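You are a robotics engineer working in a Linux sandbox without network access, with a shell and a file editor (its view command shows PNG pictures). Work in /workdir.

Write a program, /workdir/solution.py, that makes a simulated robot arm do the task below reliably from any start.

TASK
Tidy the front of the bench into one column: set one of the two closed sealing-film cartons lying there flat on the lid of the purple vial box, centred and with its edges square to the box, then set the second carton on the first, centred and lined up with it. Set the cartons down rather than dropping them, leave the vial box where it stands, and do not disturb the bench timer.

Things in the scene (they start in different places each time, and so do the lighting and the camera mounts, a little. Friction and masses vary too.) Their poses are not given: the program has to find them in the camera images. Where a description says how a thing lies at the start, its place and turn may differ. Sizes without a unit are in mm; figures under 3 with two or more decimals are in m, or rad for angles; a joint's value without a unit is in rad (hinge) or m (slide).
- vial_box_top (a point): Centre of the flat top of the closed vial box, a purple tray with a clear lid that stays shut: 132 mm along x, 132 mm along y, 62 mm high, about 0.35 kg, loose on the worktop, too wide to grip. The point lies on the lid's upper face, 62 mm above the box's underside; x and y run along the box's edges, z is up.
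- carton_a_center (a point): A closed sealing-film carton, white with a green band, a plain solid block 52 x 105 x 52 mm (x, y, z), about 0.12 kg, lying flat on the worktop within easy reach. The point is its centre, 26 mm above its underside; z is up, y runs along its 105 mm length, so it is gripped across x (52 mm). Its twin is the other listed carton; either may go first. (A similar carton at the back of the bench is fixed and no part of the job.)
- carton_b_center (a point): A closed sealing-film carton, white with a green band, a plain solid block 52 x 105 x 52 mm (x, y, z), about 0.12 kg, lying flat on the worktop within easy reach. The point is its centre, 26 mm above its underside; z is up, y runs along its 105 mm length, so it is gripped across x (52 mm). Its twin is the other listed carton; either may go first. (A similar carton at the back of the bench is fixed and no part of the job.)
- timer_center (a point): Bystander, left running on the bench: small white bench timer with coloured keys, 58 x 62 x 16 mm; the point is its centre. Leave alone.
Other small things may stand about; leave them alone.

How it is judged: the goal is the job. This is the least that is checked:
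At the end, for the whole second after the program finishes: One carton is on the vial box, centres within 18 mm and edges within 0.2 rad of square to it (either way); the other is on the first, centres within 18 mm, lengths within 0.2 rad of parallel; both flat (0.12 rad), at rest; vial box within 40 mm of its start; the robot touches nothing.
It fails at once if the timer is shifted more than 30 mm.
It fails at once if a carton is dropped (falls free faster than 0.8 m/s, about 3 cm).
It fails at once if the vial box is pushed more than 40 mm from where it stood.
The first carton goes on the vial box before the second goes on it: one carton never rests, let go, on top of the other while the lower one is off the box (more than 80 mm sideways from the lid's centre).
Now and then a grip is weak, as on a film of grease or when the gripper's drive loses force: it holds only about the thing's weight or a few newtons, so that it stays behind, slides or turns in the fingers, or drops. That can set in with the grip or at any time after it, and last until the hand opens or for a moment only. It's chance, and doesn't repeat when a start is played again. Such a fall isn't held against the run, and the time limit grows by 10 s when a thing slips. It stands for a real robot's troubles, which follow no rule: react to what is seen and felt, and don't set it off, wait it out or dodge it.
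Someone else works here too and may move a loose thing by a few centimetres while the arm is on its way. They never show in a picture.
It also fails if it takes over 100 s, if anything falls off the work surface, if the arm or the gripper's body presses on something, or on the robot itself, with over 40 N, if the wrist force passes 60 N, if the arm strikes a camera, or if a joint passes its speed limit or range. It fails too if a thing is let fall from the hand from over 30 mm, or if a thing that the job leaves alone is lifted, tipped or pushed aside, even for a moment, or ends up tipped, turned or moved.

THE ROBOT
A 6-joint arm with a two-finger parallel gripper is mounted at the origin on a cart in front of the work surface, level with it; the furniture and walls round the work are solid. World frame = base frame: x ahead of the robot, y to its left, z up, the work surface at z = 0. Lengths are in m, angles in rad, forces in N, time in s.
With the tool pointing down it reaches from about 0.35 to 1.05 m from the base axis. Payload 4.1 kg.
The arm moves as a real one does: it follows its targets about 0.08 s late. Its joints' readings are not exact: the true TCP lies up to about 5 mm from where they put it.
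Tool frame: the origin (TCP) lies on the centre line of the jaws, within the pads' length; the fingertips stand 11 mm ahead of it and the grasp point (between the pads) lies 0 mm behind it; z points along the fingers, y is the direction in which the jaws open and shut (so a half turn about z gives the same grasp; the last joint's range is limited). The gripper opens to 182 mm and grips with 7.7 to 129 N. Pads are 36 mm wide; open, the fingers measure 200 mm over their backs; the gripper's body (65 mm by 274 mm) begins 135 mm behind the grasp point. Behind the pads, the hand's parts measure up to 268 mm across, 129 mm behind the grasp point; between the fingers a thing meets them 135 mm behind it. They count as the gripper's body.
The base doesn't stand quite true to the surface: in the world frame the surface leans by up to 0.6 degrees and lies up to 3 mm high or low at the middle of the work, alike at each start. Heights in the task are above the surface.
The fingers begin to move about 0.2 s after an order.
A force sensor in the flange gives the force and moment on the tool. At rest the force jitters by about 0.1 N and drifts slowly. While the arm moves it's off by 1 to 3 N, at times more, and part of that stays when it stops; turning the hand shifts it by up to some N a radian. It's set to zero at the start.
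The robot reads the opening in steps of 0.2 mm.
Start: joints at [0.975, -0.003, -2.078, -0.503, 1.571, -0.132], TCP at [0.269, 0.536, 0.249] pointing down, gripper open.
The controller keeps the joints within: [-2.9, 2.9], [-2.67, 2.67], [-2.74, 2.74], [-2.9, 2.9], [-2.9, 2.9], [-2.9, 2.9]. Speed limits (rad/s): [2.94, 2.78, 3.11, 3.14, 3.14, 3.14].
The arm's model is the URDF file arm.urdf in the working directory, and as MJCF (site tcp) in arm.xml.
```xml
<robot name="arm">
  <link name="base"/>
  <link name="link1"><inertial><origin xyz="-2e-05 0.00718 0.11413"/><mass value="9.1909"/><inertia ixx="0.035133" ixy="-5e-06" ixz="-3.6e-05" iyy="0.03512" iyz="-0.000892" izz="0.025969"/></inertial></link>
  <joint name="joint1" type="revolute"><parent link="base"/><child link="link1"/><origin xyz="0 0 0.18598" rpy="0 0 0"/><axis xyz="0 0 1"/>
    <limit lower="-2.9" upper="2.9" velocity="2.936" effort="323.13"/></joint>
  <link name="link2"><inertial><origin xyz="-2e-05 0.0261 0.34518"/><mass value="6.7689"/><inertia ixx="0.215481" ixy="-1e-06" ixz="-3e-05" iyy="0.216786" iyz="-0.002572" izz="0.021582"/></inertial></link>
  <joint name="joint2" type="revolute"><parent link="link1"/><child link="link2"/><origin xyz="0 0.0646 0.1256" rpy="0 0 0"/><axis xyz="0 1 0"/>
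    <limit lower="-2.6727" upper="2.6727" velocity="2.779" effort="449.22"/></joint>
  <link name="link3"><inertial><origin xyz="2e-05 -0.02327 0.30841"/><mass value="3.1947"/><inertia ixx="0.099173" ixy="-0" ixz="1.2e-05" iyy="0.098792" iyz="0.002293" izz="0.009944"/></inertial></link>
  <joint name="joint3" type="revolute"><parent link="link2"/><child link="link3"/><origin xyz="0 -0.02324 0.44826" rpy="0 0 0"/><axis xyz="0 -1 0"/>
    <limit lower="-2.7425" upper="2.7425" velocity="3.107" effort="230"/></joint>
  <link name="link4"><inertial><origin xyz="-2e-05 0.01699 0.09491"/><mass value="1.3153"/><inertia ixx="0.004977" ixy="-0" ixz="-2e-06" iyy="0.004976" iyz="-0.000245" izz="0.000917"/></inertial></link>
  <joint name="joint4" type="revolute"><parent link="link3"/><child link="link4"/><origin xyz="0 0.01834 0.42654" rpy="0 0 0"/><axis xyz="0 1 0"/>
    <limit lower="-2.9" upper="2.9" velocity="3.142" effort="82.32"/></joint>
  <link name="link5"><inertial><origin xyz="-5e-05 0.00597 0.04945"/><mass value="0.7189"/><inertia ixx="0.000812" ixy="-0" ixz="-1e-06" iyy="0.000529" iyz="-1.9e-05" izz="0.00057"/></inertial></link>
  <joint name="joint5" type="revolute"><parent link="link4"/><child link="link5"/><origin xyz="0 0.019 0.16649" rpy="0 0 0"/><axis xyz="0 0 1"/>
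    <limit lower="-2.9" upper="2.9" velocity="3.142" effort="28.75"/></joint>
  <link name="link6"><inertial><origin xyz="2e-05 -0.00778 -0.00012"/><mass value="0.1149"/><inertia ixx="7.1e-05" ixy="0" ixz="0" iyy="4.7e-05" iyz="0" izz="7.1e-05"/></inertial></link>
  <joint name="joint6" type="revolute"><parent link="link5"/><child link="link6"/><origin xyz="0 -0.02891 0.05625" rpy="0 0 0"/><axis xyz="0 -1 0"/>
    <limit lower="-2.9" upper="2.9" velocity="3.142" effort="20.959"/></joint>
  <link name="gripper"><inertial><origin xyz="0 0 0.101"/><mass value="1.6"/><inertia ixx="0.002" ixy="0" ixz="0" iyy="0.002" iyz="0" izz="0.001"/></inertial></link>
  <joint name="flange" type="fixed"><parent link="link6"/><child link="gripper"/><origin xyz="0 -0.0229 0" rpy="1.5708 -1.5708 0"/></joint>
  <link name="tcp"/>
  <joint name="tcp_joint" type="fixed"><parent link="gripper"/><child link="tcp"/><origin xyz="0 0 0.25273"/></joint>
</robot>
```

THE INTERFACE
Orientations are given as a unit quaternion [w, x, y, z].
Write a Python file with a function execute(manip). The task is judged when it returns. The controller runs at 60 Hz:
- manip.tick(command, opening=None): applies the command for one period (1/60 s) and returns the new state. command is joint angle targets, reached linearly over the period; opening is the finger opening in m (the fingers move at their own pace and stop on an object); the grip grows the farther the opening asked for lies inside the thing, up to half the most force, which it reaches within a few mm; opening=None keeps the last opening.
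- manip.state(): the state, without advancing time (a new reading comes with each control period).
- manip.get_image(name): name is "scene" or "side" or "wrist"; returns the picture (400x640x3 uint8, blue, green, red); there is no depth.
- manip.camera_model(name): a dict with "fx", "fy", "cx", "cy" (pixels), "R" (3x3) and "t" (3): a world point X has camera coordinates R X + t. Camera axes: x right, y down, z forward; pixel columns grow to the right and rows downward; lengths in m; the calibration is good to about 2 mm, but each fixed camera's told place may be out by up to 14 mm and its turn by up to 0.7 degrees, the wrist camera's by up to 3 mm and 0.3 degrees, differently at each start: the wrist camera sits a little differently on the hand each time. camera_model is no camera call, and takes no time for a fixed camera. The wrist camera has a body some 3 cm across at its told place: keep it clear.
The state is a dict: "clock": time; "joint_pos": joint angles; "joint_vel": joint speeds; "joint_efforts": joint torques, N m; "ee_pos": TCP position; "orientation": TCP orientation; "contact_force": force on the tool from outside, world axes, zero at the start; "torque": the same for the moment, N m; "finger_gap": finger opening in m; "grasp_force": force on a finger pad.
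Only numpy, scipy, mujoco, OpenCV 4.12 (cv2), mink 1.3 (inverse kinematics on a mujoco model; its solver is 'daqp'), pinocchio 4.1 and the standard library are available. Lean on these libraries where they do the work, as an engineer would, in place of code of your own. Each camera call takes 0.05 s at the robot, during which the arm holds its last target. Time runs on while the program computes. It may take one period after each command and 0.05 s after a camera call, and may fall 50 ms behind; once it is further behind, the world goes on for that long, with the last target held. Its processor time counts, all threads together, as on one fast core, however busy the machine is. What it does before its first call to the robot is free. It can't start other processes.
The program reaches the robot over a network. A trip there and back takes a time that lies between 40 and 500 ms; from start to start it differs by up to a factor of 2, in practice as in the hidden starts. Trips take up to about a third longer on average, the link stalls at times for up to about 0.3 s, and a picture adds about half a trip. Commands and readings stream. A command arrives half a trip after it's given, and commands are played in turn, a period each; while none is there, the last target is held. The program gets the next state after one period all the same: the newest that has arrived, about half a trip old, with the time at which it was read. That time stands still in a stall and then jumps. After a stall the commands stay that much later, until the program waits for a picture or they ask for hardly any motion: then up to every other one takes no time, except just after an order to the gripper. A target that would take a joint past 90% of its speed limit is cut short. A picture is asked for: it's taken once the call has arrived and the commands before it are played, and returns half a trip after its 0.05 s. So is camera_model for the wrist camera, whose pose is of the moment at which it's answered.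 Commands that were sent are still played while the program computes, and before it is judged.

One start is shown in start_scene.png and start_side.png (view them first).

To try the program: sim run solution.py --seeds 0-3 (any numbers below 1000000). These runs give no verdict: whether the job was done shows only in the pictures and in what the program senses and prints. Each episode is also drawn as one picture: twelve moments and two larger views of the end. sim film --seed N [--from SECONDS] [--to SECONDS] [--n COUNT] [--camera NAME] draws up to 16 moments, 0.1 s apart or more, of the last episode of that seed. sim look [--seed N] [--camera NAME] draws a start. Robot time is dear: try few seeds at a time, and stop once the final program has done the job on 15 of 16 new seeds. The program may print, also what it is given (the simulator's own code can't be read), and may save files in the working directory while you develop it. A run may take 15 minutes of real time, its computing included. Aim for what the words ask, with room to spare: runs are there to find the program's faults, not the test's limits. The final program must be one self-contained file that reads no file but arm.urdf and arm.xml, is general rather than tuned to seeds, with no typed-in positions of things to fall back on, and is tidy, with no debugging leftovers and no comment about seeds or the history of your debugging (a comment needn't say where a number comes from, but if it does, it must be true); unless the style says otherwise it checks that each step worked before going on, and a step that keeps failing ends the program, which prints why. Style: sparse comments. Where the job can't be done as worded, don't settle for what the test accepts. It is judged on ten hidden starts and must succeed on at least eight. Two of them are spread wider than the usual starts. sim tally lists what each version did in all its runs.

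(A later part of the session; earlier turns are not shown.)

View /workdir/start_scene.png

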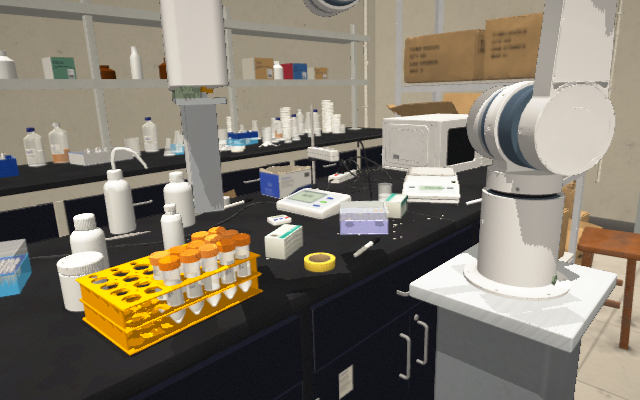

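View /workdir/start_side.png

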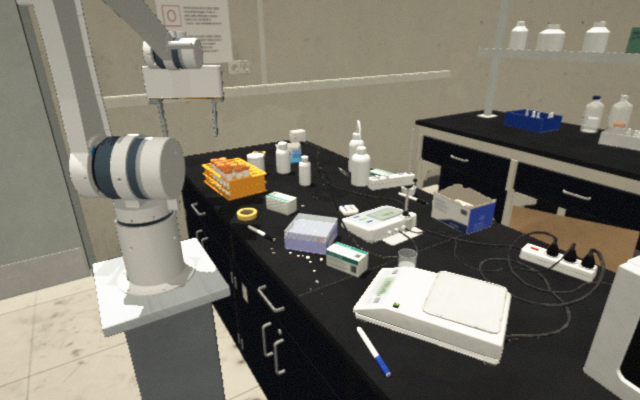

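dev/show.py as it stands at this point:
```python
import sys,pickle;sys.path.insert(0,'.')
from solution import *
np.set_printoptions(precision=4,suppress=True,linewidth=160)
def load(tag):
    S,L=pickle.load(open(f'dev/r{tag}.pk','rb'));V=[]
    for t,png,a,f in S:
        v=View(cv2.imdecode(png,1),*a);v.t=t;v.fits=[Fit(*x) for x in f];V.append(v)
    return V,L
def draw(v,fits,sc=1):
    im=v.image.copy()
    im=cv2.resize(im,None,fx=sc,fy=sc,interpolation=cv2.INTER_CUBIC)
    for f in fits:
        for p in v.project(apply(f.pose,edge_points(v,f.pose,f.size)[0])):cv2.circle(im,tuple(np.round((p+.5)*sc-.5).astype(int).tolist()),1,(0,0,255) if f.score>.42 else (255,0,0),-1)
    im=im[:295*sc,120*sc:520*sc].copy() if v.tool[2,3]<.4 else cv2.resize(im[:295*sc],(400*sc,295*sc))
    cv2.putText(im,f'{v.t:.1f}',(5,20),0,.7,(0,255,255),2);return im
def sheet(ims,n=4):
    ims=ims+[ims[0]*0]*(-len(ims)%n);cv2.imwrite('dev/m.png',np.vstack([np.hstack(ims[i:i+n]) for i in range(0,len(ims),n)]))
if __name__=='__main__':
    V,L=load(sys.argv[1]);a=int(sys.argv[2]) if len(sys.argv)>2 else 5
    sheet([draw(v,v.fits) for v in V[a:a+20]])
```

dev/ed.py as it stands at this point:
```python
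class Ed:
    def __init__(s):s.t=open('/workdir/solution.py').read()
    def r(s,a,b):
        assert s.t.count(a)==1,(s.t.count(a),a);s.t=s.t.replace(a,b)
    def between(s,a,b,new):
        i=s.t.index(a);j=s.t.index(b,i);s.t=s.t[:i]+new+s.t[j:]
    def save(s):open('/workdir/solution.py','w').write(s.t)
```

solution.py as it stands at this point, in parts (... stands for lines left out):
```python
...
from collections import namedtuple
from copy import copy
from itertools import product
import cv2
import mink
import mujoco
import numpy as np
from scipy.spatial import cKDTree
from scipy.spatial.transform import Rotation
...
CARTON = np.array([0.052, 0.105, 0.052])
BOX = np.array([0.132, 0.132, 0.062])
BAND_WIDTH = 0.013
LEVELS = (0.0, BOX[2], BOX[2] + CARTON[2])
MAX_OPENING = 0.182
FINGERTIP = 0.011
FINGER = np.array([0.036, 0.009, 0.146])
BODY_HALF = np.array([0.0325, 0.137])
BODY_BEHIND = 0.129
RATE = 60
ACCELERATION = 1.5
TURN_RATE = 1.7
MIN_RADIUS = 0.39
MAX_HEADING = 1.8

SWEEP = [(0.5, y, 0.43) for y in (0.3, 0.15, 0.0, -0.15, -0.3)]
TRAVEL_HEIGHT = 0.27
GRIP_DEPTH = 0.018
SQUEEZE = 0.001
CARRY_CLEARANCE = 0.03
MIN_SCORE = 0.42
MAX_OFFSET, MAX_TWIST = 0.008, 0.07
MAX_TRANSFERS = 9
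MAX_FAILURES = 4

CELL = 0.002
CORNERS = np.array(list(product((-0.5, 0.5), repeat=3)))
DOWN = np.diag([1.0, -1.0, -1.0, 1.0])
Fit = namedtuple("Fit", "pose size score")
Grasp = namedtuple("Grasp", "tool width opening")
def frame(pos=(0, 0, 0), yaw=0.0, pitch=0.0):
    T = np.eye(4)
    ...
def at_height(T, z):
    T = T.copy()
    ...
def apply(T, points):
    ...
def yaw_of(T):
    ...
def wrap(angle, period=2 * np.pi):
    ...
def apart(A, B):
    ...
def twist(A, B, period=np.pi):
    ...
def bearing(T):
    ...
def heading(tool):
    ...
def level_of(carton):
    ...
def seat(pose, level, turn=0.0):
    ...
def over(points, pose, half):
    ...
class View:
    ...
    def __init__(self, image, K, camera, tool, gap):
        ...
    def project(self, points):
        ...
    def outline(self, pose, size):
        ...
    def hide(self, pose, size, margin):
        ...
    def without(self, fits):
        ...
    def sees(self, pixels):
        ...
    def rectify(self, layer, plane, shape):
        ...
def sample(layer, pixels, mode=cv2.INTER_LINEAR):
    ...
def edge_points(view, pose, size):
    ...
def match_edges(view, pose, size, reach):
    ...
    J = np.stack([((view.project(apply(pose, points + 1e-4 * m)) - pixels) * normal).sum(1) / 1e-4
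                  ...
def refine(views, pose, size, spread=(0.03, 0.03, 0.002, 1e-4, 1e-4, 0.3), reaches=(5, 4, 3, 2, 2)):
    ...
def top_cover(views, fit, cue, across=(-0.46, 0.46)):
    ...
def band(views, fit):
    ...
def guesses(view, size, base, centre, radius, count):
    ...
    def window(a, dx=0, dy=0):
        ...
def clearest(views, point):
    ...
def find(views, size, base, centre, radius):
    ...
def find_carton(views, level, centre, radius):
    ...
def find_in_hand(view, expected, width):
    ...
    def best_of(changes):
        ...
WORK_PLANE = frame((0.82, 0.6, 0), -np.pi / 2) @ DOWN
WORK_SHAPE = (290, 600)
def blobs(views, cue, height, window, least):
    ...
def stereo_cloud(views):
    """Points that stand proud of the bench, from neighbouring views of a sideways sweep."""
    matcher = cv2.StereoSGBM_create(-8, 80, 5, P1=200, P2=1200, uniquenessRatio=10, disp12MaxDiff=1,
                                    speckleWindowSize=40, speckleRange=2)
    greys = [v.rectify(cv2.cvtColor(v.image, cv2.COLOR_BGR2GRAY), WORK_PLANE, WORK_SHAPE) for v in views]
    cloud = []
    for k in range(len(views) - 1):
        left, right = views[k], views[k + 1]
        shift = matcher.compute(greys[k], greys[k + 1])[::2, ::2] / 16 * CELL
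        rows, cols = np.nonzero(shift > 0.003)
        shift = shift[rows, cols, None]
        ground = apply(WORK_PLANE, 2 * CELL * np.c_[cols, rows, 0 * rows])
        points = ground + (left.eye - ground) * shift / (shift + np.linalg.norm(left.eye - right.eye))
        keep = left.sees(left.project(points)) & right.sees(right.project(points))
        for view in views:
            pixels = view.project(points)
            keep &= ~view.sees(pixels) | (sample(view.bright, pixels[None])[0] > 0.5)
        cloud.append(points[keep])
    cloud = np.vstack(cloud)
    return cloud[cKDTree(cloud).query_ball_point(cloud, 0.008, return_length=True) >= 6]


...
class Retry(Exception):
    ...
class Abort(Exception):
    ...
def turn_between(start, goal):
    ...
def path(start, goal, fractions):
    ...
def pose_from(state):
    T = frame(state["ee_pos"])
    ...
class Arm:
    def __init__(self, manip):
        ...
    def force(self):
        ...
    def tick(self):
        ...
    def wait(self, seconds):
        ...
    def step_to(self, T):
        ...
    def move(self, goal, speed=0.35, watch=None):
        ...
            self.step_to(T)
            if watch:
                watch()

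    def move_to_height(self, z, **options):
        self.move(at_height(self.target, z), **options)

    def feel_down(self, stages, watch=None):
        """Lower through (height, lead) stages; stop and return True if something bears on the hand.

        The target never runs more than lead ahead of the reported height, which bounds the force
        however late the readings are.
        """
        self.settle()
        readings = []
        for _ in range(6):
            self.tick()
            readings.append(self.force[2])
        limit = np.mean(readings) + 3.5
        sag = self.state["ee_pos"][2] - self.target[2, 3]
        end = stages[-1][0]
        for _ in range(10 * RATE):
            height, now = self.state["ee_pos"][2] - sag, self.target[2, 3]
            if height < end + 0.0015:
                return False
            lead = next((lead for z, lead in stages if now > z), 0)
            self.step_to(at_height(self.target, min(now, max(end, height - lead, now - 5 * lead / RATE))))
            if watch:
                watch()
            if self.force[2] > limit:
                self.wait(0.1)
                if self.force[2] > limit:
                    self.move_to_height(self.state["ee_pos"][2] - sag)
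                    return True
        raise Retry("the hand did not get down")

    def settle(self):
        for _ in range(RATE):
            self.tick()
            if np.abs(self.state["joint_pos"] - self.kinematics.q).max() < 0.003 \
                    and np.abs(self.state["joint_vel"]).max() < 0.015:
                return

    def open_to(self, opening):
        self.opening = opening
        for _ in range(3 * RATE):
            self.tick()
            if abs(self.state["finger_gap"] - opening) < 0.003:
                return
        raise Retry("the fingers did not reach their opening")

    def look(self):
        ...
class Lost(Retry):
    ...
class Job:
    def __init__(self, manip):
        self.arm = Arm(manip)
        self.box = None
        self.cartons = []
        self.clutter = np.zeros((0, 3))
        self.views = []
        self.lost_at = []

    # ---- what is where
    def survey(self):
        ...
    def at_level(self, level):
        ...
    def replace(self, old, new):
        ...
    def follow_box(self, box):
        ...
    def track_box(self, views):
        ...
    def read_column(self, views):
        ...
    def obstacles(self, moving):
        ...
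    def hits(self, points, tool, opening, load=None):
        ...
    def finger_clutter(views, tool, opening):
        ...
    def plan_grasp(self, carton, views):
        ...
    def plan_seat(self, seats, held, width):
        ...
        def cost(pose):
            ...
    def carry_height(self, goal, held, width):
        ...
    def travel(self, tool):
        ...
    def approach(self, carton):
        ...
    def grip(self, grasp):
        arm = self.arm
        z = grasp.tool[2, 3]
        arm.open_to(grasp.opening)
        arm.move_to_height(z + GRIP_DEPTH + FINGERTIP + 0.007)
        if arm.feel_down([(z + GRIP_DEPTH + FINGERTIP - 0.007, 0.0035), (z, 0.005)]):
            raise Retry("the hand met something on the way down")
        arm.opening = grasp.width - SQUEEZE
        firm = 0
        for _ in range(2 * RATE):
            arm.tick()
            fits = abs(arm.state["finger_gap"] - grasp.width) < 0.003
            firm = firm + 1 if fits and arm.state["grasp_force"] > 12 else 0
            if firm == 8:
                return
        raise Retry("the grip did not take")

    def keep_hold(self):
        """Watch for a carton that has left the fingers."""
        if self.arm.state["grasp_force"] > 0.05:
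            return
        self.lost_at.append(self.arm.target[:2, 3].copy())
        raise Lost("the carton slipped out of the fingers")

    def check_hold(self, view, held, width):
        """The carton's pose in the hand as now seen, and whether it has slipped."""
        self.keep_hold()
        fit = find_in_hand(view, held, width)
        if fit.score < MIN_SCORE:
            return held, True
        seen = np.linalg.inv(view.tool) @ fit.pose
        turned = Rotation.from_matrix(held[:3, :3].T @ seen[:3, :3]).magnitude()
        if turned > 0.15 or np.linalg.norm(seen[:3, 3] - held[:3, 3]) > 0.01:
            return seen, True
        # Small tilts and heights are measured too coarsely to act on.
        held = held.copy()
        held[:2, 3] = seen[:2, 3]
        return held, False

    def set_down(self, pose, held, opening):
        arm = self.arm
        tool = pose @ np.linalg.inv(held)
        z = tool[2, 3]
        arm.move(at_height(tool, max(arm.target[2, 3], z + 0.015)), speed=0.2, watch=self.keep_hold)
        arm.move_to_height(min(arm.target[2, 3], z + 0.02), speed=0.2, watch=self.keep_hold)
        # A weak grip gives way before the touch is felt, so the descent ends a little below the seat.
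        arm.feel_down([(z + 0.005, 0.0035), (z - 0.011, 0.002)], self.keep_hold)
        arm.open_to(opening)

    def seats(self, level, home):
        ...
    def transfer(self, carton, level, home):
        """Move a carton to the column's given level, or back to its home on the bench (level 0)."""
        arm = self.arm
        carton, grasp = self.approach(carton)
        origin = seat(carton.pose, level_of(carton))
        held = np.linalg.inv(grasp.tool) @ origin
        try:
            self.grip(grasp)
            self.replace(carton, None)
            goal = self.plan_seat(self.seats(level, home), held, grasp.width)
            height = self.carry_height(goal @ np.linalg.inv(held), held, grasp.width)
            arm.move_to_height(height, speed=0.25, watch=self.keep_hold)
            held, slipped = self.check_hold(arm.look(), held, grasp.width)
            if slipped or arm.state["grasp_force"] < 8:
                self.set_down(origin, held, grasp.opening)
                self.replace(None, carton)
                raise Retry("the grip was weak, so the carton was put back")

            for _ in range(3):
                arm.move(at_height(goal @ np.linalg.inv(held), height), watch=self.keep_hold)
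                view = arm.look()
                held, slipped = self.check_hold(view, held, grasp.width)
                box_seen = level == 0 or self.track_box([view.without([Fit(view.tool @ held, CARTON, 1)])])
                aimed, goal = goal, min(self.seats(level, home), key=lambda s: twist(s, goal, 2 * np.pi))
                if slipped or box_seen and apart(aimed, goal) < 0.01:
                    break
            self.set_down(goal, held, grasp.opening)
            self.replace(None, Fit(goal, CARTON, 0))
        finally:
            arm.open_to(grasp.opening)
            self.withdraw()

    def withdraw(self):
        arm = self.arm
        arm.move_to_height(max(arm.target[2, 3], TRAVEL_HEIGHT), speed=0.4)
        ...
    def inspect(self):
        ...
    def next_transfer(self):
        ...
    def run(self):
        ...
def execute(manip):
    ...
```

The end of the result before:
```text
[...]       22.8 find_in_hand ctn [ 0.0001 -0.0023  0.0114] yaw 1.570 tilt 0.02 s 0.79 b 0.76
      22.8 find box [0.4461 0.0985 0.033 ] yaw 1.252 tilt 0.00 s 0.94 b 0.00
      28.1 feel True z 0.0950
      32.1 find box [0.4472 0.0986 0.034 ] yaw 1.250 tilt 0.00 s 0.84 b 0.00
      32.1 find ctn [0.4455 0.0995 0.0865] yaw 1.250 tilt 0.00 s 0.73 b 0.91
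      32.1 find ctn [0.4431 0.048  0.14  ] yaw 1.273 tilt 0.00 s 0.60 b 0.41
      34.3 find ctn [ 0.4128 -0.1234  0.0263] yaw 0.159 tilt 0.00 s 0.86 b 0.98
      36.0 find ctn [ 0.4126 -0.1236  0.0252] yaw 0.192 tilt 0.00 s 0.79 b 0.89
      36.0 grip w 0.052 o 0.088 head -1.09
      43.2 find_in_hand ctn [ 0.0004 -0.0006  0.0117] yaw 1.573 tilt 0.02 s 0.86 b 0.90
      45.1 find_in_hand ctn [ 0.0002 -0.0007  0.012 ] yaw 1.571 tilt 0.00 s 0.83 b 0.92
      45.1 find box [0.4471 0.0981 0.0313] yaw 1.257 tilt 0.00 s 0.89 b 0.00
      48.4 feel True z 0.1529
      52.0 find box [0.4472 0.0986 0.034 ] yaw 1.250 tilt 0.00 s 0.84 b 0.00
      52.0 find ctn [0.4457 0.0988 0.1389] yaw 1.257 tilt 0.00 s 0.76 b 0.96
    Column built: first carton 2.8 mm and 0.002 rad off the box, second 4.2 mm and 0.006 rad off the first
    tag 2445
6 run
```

```bash
cd /workdir; python3 - <<'E'
import sys;sys.path.insert(0,'dev')
from show import *
for tag,a,b,st in((2797,22,34,30),(3415,25.5,30,8),(3415,49,52.4,8)):
    V,L=load(tag);m=(L[:,0]>a)&(L[:,0]<b);print(tag);print(L[m][::st,[0,3,4,5,6,8]])
    f=L[:,4:7];print(f[np.linalg.norm(f,axis=1).argmax()],L[np.linalg.norm(f,axis=1).argmax(),0])
E
```

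```bash
cd /workdir; ls pics | grep film | tail -8; python3 - <<'E'
import sys;sys.path.insert(0,'dev')
from show import *
I=[]
for tag,idx in((9745,(2,11,12,15,16)),(3415,(2,5,6,15,16)),(2617,(8,14))):
    V,_=load(tag);I+=[draw(V[i],V[i].fits if i>4 else []) for i in idx]
sheet(I)
E
```

View /workdir/dev/m.png

```text
2797
[[22.0083  0.12    8.0321 -3.6693  0.7473 35.3697]
 [22.5083  0.1143  6.52   -3.217  -1.1071 35.3851]
 [22.9917  0.1132  7.364  -2.9113 -0.3925 35.3731]
 [23.475   0.1106  7.5255 -3.1321 -0.7181 35.3739]
 [24.      0.109   7.0077 -3.2324 -1.0306 35.3704]
 [24.5167  0.1048  6.9716 -2.5945 -1.1083 35.3756]
 [24.975   0.1026  7.1432 -3.1796 -0.4325 35.3762]
 [25.5     0.1001  7.4119 -3.2752 -0.5655 35.3728]
 [26.0083  0.1001  7.5363 -3.4477 -0.7035 35.3727]
 [26.5083  0.1001  7.2123 -3.4255 -0.6711 35.3729]
 [26.9583  0.0994  6.392  -3.37   -1.1097 35.3799]
 [27.5083  0.0986  7.4221 -2.928  -0.7314 35.3733]
 [28.0167  0.0988  7.7441 -2.8139 -0.5833 35.3725]
 [28.5167  0.0984  8.0112 -3.2112 -0.5092 35.3752]
 [28.9917  0.0984  8.2972 -3.1094 -0.5853 35.3729]
 [29.375   0.0979  7.3044 -3.5409 -0.7395 35.3727]
 [30.      0.097   7.17   -2.8204 -0.555  35.3733]
 [30.5083  0.0969  7.0483 -2.8994 -0.2574 35.3745]
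 [31.0083  0.0969  6.7568 -2.959  -0.4154 35.3745]
 [31.5083  0.0968  7.4943 -3.9299 -0.0287 35.3742]
 [32.0083  0.0968  7.2752 -3.3977 -0.6614 35.3746]
 [32.5083  0.0968  7.2966 -3.8681 -0.5442 35.3747]
 [33.0083  0.0961  7.1664 -3.3063 -0.6884  0.    ]
 [33.5     0.1513  7.9278 -2.9026 -2.7824  0.    ]]
[ 6.8027 -7.7712  1.1655] 3.2583
3415
[[25.525   0.3076 -0.7956 -0.4108 -0.7484 35.1704]
 [25.6583  0.3085 -0.385   0.0517  0.2056 35.1935]
 [25.7667  0.3049 -0.1997 -0.0632  0.5074 35.1771]
 [25.8917  0.2969 -0.3171 -0.5087 -0.0503 35.1602]
 [26.0417  0.2814 -0.9333 -1.0301 -0.4947 35.1665]
 [26.1917  0.2578 -1.1573 -0.7703 -0.2595 35.1821]
 [26.3083  0.2377 -1.0905 -1.1345 -0.2183 35.1713]
 [26.4083  0.2184 -0.3452 -1.0229 -1.0132 35.1639]
 [26.5583  0.1881 -0.3471  0.0556 -0.7851 35.1666]
 [26.675   0.1663  0.037   0.0885 -0.6487 35.1686]
 [26.8417  0.1406 -0.3872 -0.2971 -1.9347 35.1719]
 [26.9417  0.1293 -0.4731 -0.2219 -1.5269 35.1737]
 [27.1083  0.1184 -0.5211  0.2235 -2.7093 35.1762]
 [27.25    0.1162 -0.1517  0.0958 -1.6231 35.1739]
 [27.3917  0.1163 -0.3594  0.2394 -1.281  35.1754]
 [27.5167  0.1163 -0.4146  0.0787 -1.4936 35.1732]
 [27.6667  0.1164 -1.1389  0.2312 -1.3698 35.176 ]
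 [27.7     0.1165 -0.4451 -0.101  -1.2581 35.1754]
 [27.7     0.1165 -0.4451 -0.101  -1.2581 35.1754]
 [28.0333  0.1118 -0.8691 -0.3546 -0.7106 35.1787]
 [28.1917  0.1118 -0.6031 -0.3495 -0.8892 35.178 ]
 [28.3167  0.1124 -0.4837  0.151  -1.0778 35.1739]
 [28.4333  0.1099 -0.9393  0.0247 -0.9548 35.1693]
 [28.5583  0.1072 -0.2663  0.2557 -2.0422 35.1738]
 [28.7     0.1076  0.055  -0.2811 -1.1621 35.1787]
 [28.8167  0.1057  0.3262  0.2505 -1.3444 35.1679]
 [28.9583  0.1026 -0.2331 -0.4899 -1.7522 35.1729]
 [29.125   0.1031 -0.5093 -0.3286 -1.0861 35.1769]
 [29.2417  0.1011 -0.9676  0.3228 -0.9738 35.1708]
 [29.3917  0.1004 -3.3418 -0.1784  9.6412 35.1096]
 [29.525   0.1004 -1.8856 -0.5152  4.9178 35.1764]
 [29.6583  0.1004 -3.2985 -0.1142  8.3784 35.1073]
 [29.7833  0.1004 -3.5807  0.4536  8.6139 35.1072]
 [29.925   0.1003 -0.3015  0.5041  0.1246  0.    ]]
[-4.172   1.3663 28.7254] 52.3
3415
[[49.0333  0.2912  1.9584  3.4402  0.3633 35.1652]
 [49.1417  0.277   1.2123  2.3411 -1.2154 35.1632]
 [49.2333  0.2617  2.1108  1.0931 -1.1623 35.1627]
 [49.2333  0.2617  2.1108  1.0931 -1.1623 35.1627]
 [49.5583  0.2153  2.6881  2.7652 -1.0939 35.1368]
 [49.7     0.2146  3.4341  2.6212  2.1614 35.1589]
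 [49.8333  0.1906  2.2884  2.4392 -3.39   35.1669]
 [49.9417  0.1766  2.3621  2.2061 -2.9179 35.1586]
 [50.1     0.1693  2.9477  2.2546 -2.1706 35.1608]
 [50.225   0.1691  2.8183  2.2648 -1.5625 35.159 ]
 [50.3167  0.1691  3.1468  2.2958 -1.3787 35.16  ]
 [50.5     0.1689  3.2371  2.1915 -1.5352 35.1597]
 [50.6417  0.1673  2.2917  2.5853 -1.6536 35.1598]
 [50.7167  0.1657  2.0617  2.594  -1.1861 35.158 ]
 [50.875   0.1633  2.1665  2.9206 -1.9191 35.1585]
 [51.0333  0.1614  2.1431  2.1489 -1.3554 35.1582]
 [51.15    0.1594  2.7696  2.9787 -1.7945 35.1595]
 [51.2917  0.157   2.6783  3.0594 -1.8596 35.1597]
 [51.425   0.1553  2.202   3.1346 -1.8884 35.158 ]
 [51.5167  0.1538  2.2824  2.3641 -1.3151 35.1555]
 [51.65    0.1522  2.1306  3.0762 -1.709  35.1584]
 [51.825   0.1516  2.4646  2.3961 -1.1996 35.1598]
 [51.9667  0.1503 -1.1038  1.9802 10.0111 35.1645]
 [52.0917  0.1503 -2.5063  1.5151 15.1426 35.2174]
 [52.2333  0.1503 -5.0976  1.0977 27.7956 35.299 ]
 [52.3167  0.1503 -4.1239  1.5013 28.5032 35.2354]]
[-4.172   1.3663 28.7254] 52.3
```

```text
film_20_22.png
film_20_23.png
film_20_24.png
film_20_25.png
film_5_0.png
film_5_1.png
film_5_2.png
film_5_3.png
```

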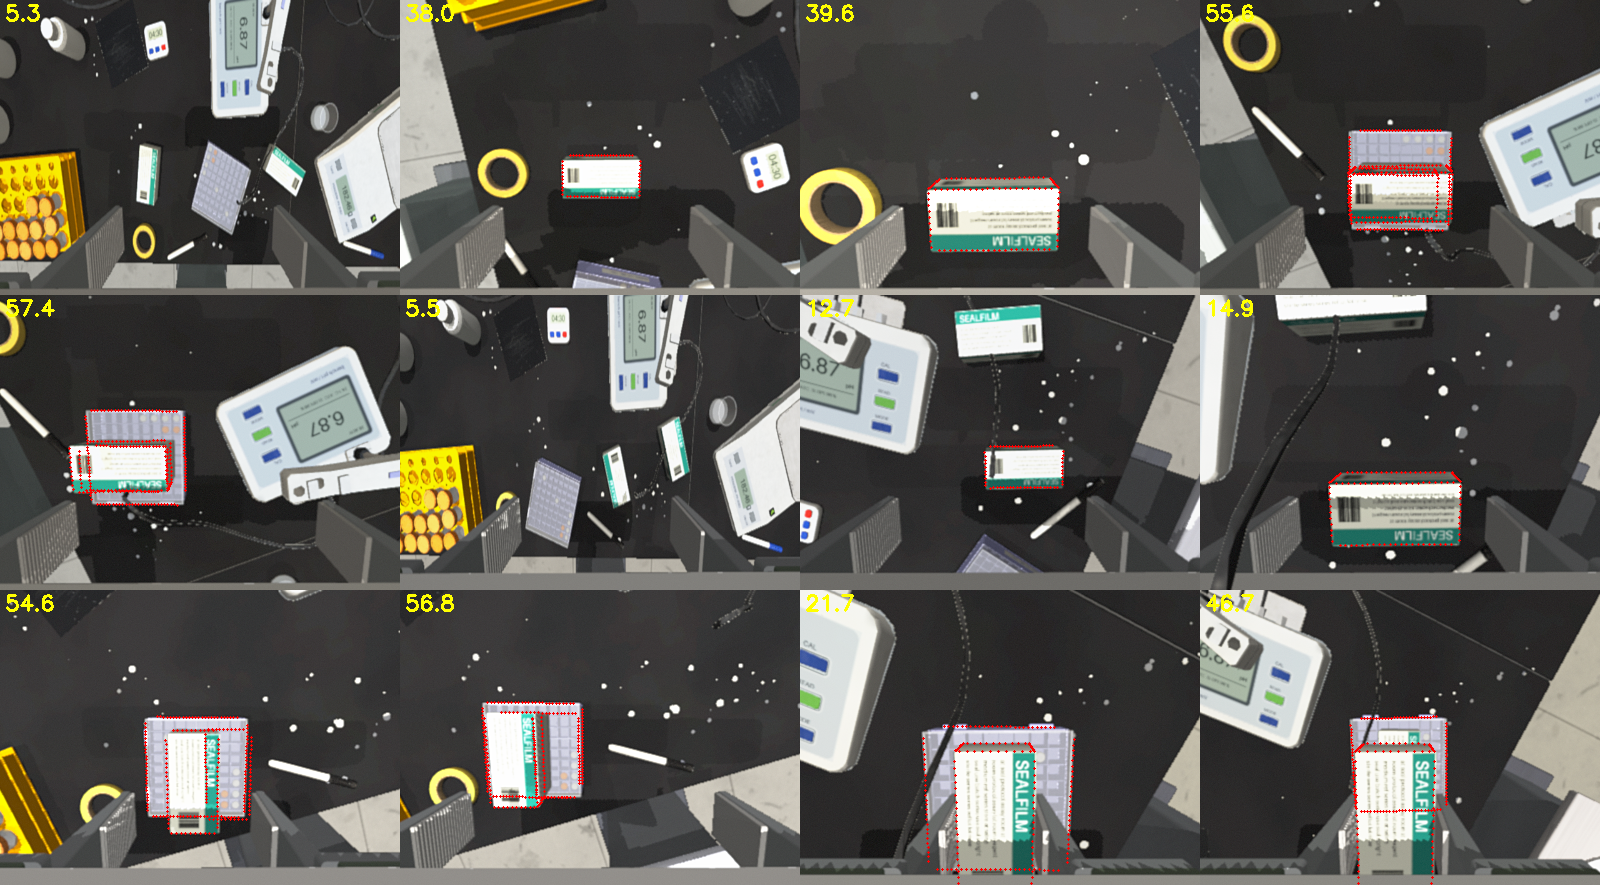

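```bash
cd /workdir; cat > dev/t3.py <<'E'
import sys,time;sys.path.insert(0,'dev')
from show import *
import glob
hm=[]
for f in sorted(glob.glob('dev/r*.pk'))[:12]:
    V,_=load(f[5:-3]);V=V[:5];t=time.process_time();C=stereo_cloud(V);print(f,time.process_time()-t)
    H=np.zeros(WORK_SHAPE);c=(apply(np.linalg.inv(WORK_PLANE),C)[:,:2]/CELL).astype(int)
    for (u,v),z in sorted(zip(c.tolist(),C[:,2]),key=lambda a:a[1]):H[v-1:v+1,u-1:u+1]=z
    im=cv2.applyColorMap(np.clip(H/.25*255,0,255).astype(np.uint8),cv2.COLORMAP_TURBO);cv2.putText(im,f,(5,20),0,.6,(255,255,255));hm.append(im)
sheet(hm,3)
E
OMP_NUM_THREADS=1 python3 dev/t3.py
```

View /workdir/dev/m.png

```text
dev/r2445.pk 0.222134025
dev/r2585.pk 0.2325752700000001
dev/r2617.pk 0.27079420500000007
dev/r2797.pk 0.24444433399999976
dev/r3415.pk 0.21762208399999983
dev/r8858.pk 0.238222382
dev/r9745.pk 0.2658433330000003
dev/r9751.pk 0.25607212799999957
```

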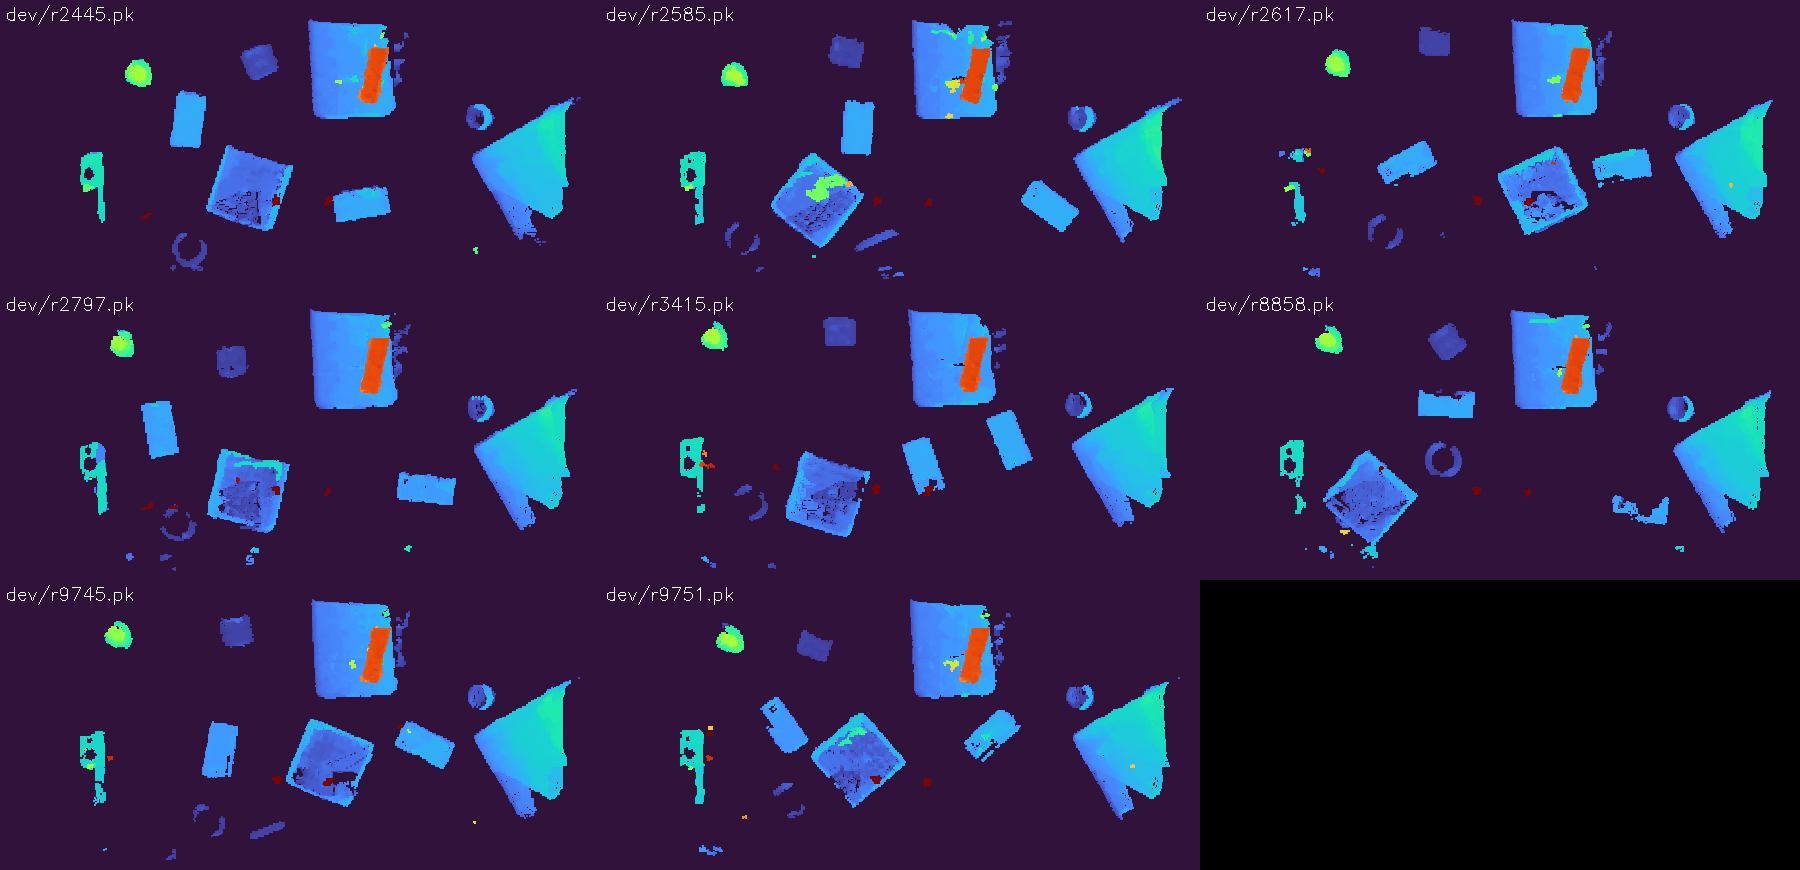

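```bash
cd /workdir; python3 - <<'E'
import sys;sys.path.insert(0,'dev')
from ed import Ed
e=Ed()
e.between("    cloud = np.vstack(cloud)","\n\n# ------",'''    # False matches float high and differ from pair to pair, so a high point needs a second pair's word.
    support = [sum(cKDTree(other).query_ball_point(points, 0.008, return_length=True) >= 3 for other in cloud)
               for points in cloud]
    return np.vstack([points[n >= 1 + (points[:, 2] > 0.11)] for points, n in zip(cloud, support)])
''')
e.between("    def feel_down","    def settle",'''    def feel_down(self, stages, watch=None):
        """Lower through (height, speed) stages; stop and return True if something bears on the hand."""
        self.settle()
        readings = []
        for _ in range(6):
            self.tick()
            readings.append(self.force[2])
        limit = np.mean(readings) + TOUCH_FORCE
        sag = self.state["ee_pos"][2] - self.target[2, 3]
        clock, pressed = None, 0
        for z, speed in stages:
            while self.target[2, 3] > z:
                # Hold still while the link stalls or a touch is being confirmed.
                step = 0 if pressed or self.state["clock"] == clock else speed / RATE
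                clock = self.state["clock"]
                self.step_to(at_height(self.target, self.target[2, 3] - step))
                if watch:
                    watch()
                pressed = pressed + 1 if self.force[2] > limit else 0
                if pressed == 4:
                    self.move_to_height(self.state["ee_pos"][2] - sag)
                    return True
        return False

''')
e.r("CARRY_CLEARANCE = 0.03\n","CARRY_CLEARANCE = 0.03\nTOUCH_FORCE = 3.5\n")
e.r("SQUEEZE = 0.001\n","SQUEEZE = 0.0008\n")
e.r("[(z + GRIP_DEPTH + FINGERTIP - 0.007, 0.0035), (z, 0.005)]","[(z + GRIP_DEPTH + FINGERTIP - 0.007, 0.014), (z, 0.03)]")
e.r("[(z + 0.005, 0.0035), (z - 0.011, 0.002)]","[(z + 0.003, 0.015), (z - 0.014, 0.005)]")
e.r("z + 0.02), speed=0.2","z + 0.017), speed=0.2")
e.r('''        # Small tilts and heights are measured too coarsely to act on.
        held = held.copy()
        held[:2, 3] = seen[:2, 3]
''','''        # A small tilt is measured too coarsely to act on.
        held = held.copy()
        held[:3, 3] = seen[:3, 3]
''')
e.between("    def keep_hold","    def check_hold",'''    def keep_hold(self):
        """When the pads feel nothing, close them further to tell a lost carton from a weak grip."""
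        arm, width = self.arm, self.grasp.width
        if arm.state["grasp_force"] < 1 and arm.opening > width - 0.01:
            arm.opening = width - 0.012
            self.lost_at.append(np.array(arm.state["ee_pos"][:2]))
        if arm.state["finger_gap"] < width - 0.006:
            raise Lost("the carton slipped out of the fingers")

''')
e.r("        self.lost_at = []\n","        self.lost_at = []\n        self.grasp = None\n")
e.r('''        carton, grasp = self.approach(carton)
''','''        carton, grasp = self.approach(carton)
        self.grasp = grasp
''')
e.r('''        finally:
            arm.open_to(grasp.opening)
            self.withdraw()

    def withdraw(self):
        arm = self.arm
''','''        except Retry:
            self.withdraw()
            raise
        self.withdraw()

    def withdraw(self):
        arm = self.arm
        arm.open_to(self.grasp.opening)
''')
e.r('''self.keep_hold)
        arm.open_to(opening)
''','''self.keep_hold)
''')
e.r("def set_down(self, pose, held, opening)","def set_down(self, pose, held)")
e.r("self.set_down(origin, held, grasp.opening)","self.set_down(origin, held)")
e.r("self.set_down(goal, held, grasp.opening)","self.set_down(goal, held)")
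e.r('''raise Retry("the fingers did not reach''','''raise Abort("the fingers did not reach''')
e.r("np.linalg.norm(seen[:3, 3] - held[:3, 3]) > 0.01","np.linalg.norm(seen[:3, 3] - held[:3, 3]) > 0.011")
e.save()
E
OMP_NUM_THREADS=1 python3 dev/t3.py
```

View /workdir/dev/m.png

```text
dev/r2445.pk 0.346193183
dev/r2585.pk 0.330953587
dev/r2617.pk 0.2830039689999999
dev/r2797.pk 0.31991060299999985
dev/r3415.pk 0.29955622500000034
dev/r8858.pk 0.3157540110000001
dev/r9745.pk 0.3396891919999998
dev/r9751.pk 0.3009185959999998
```

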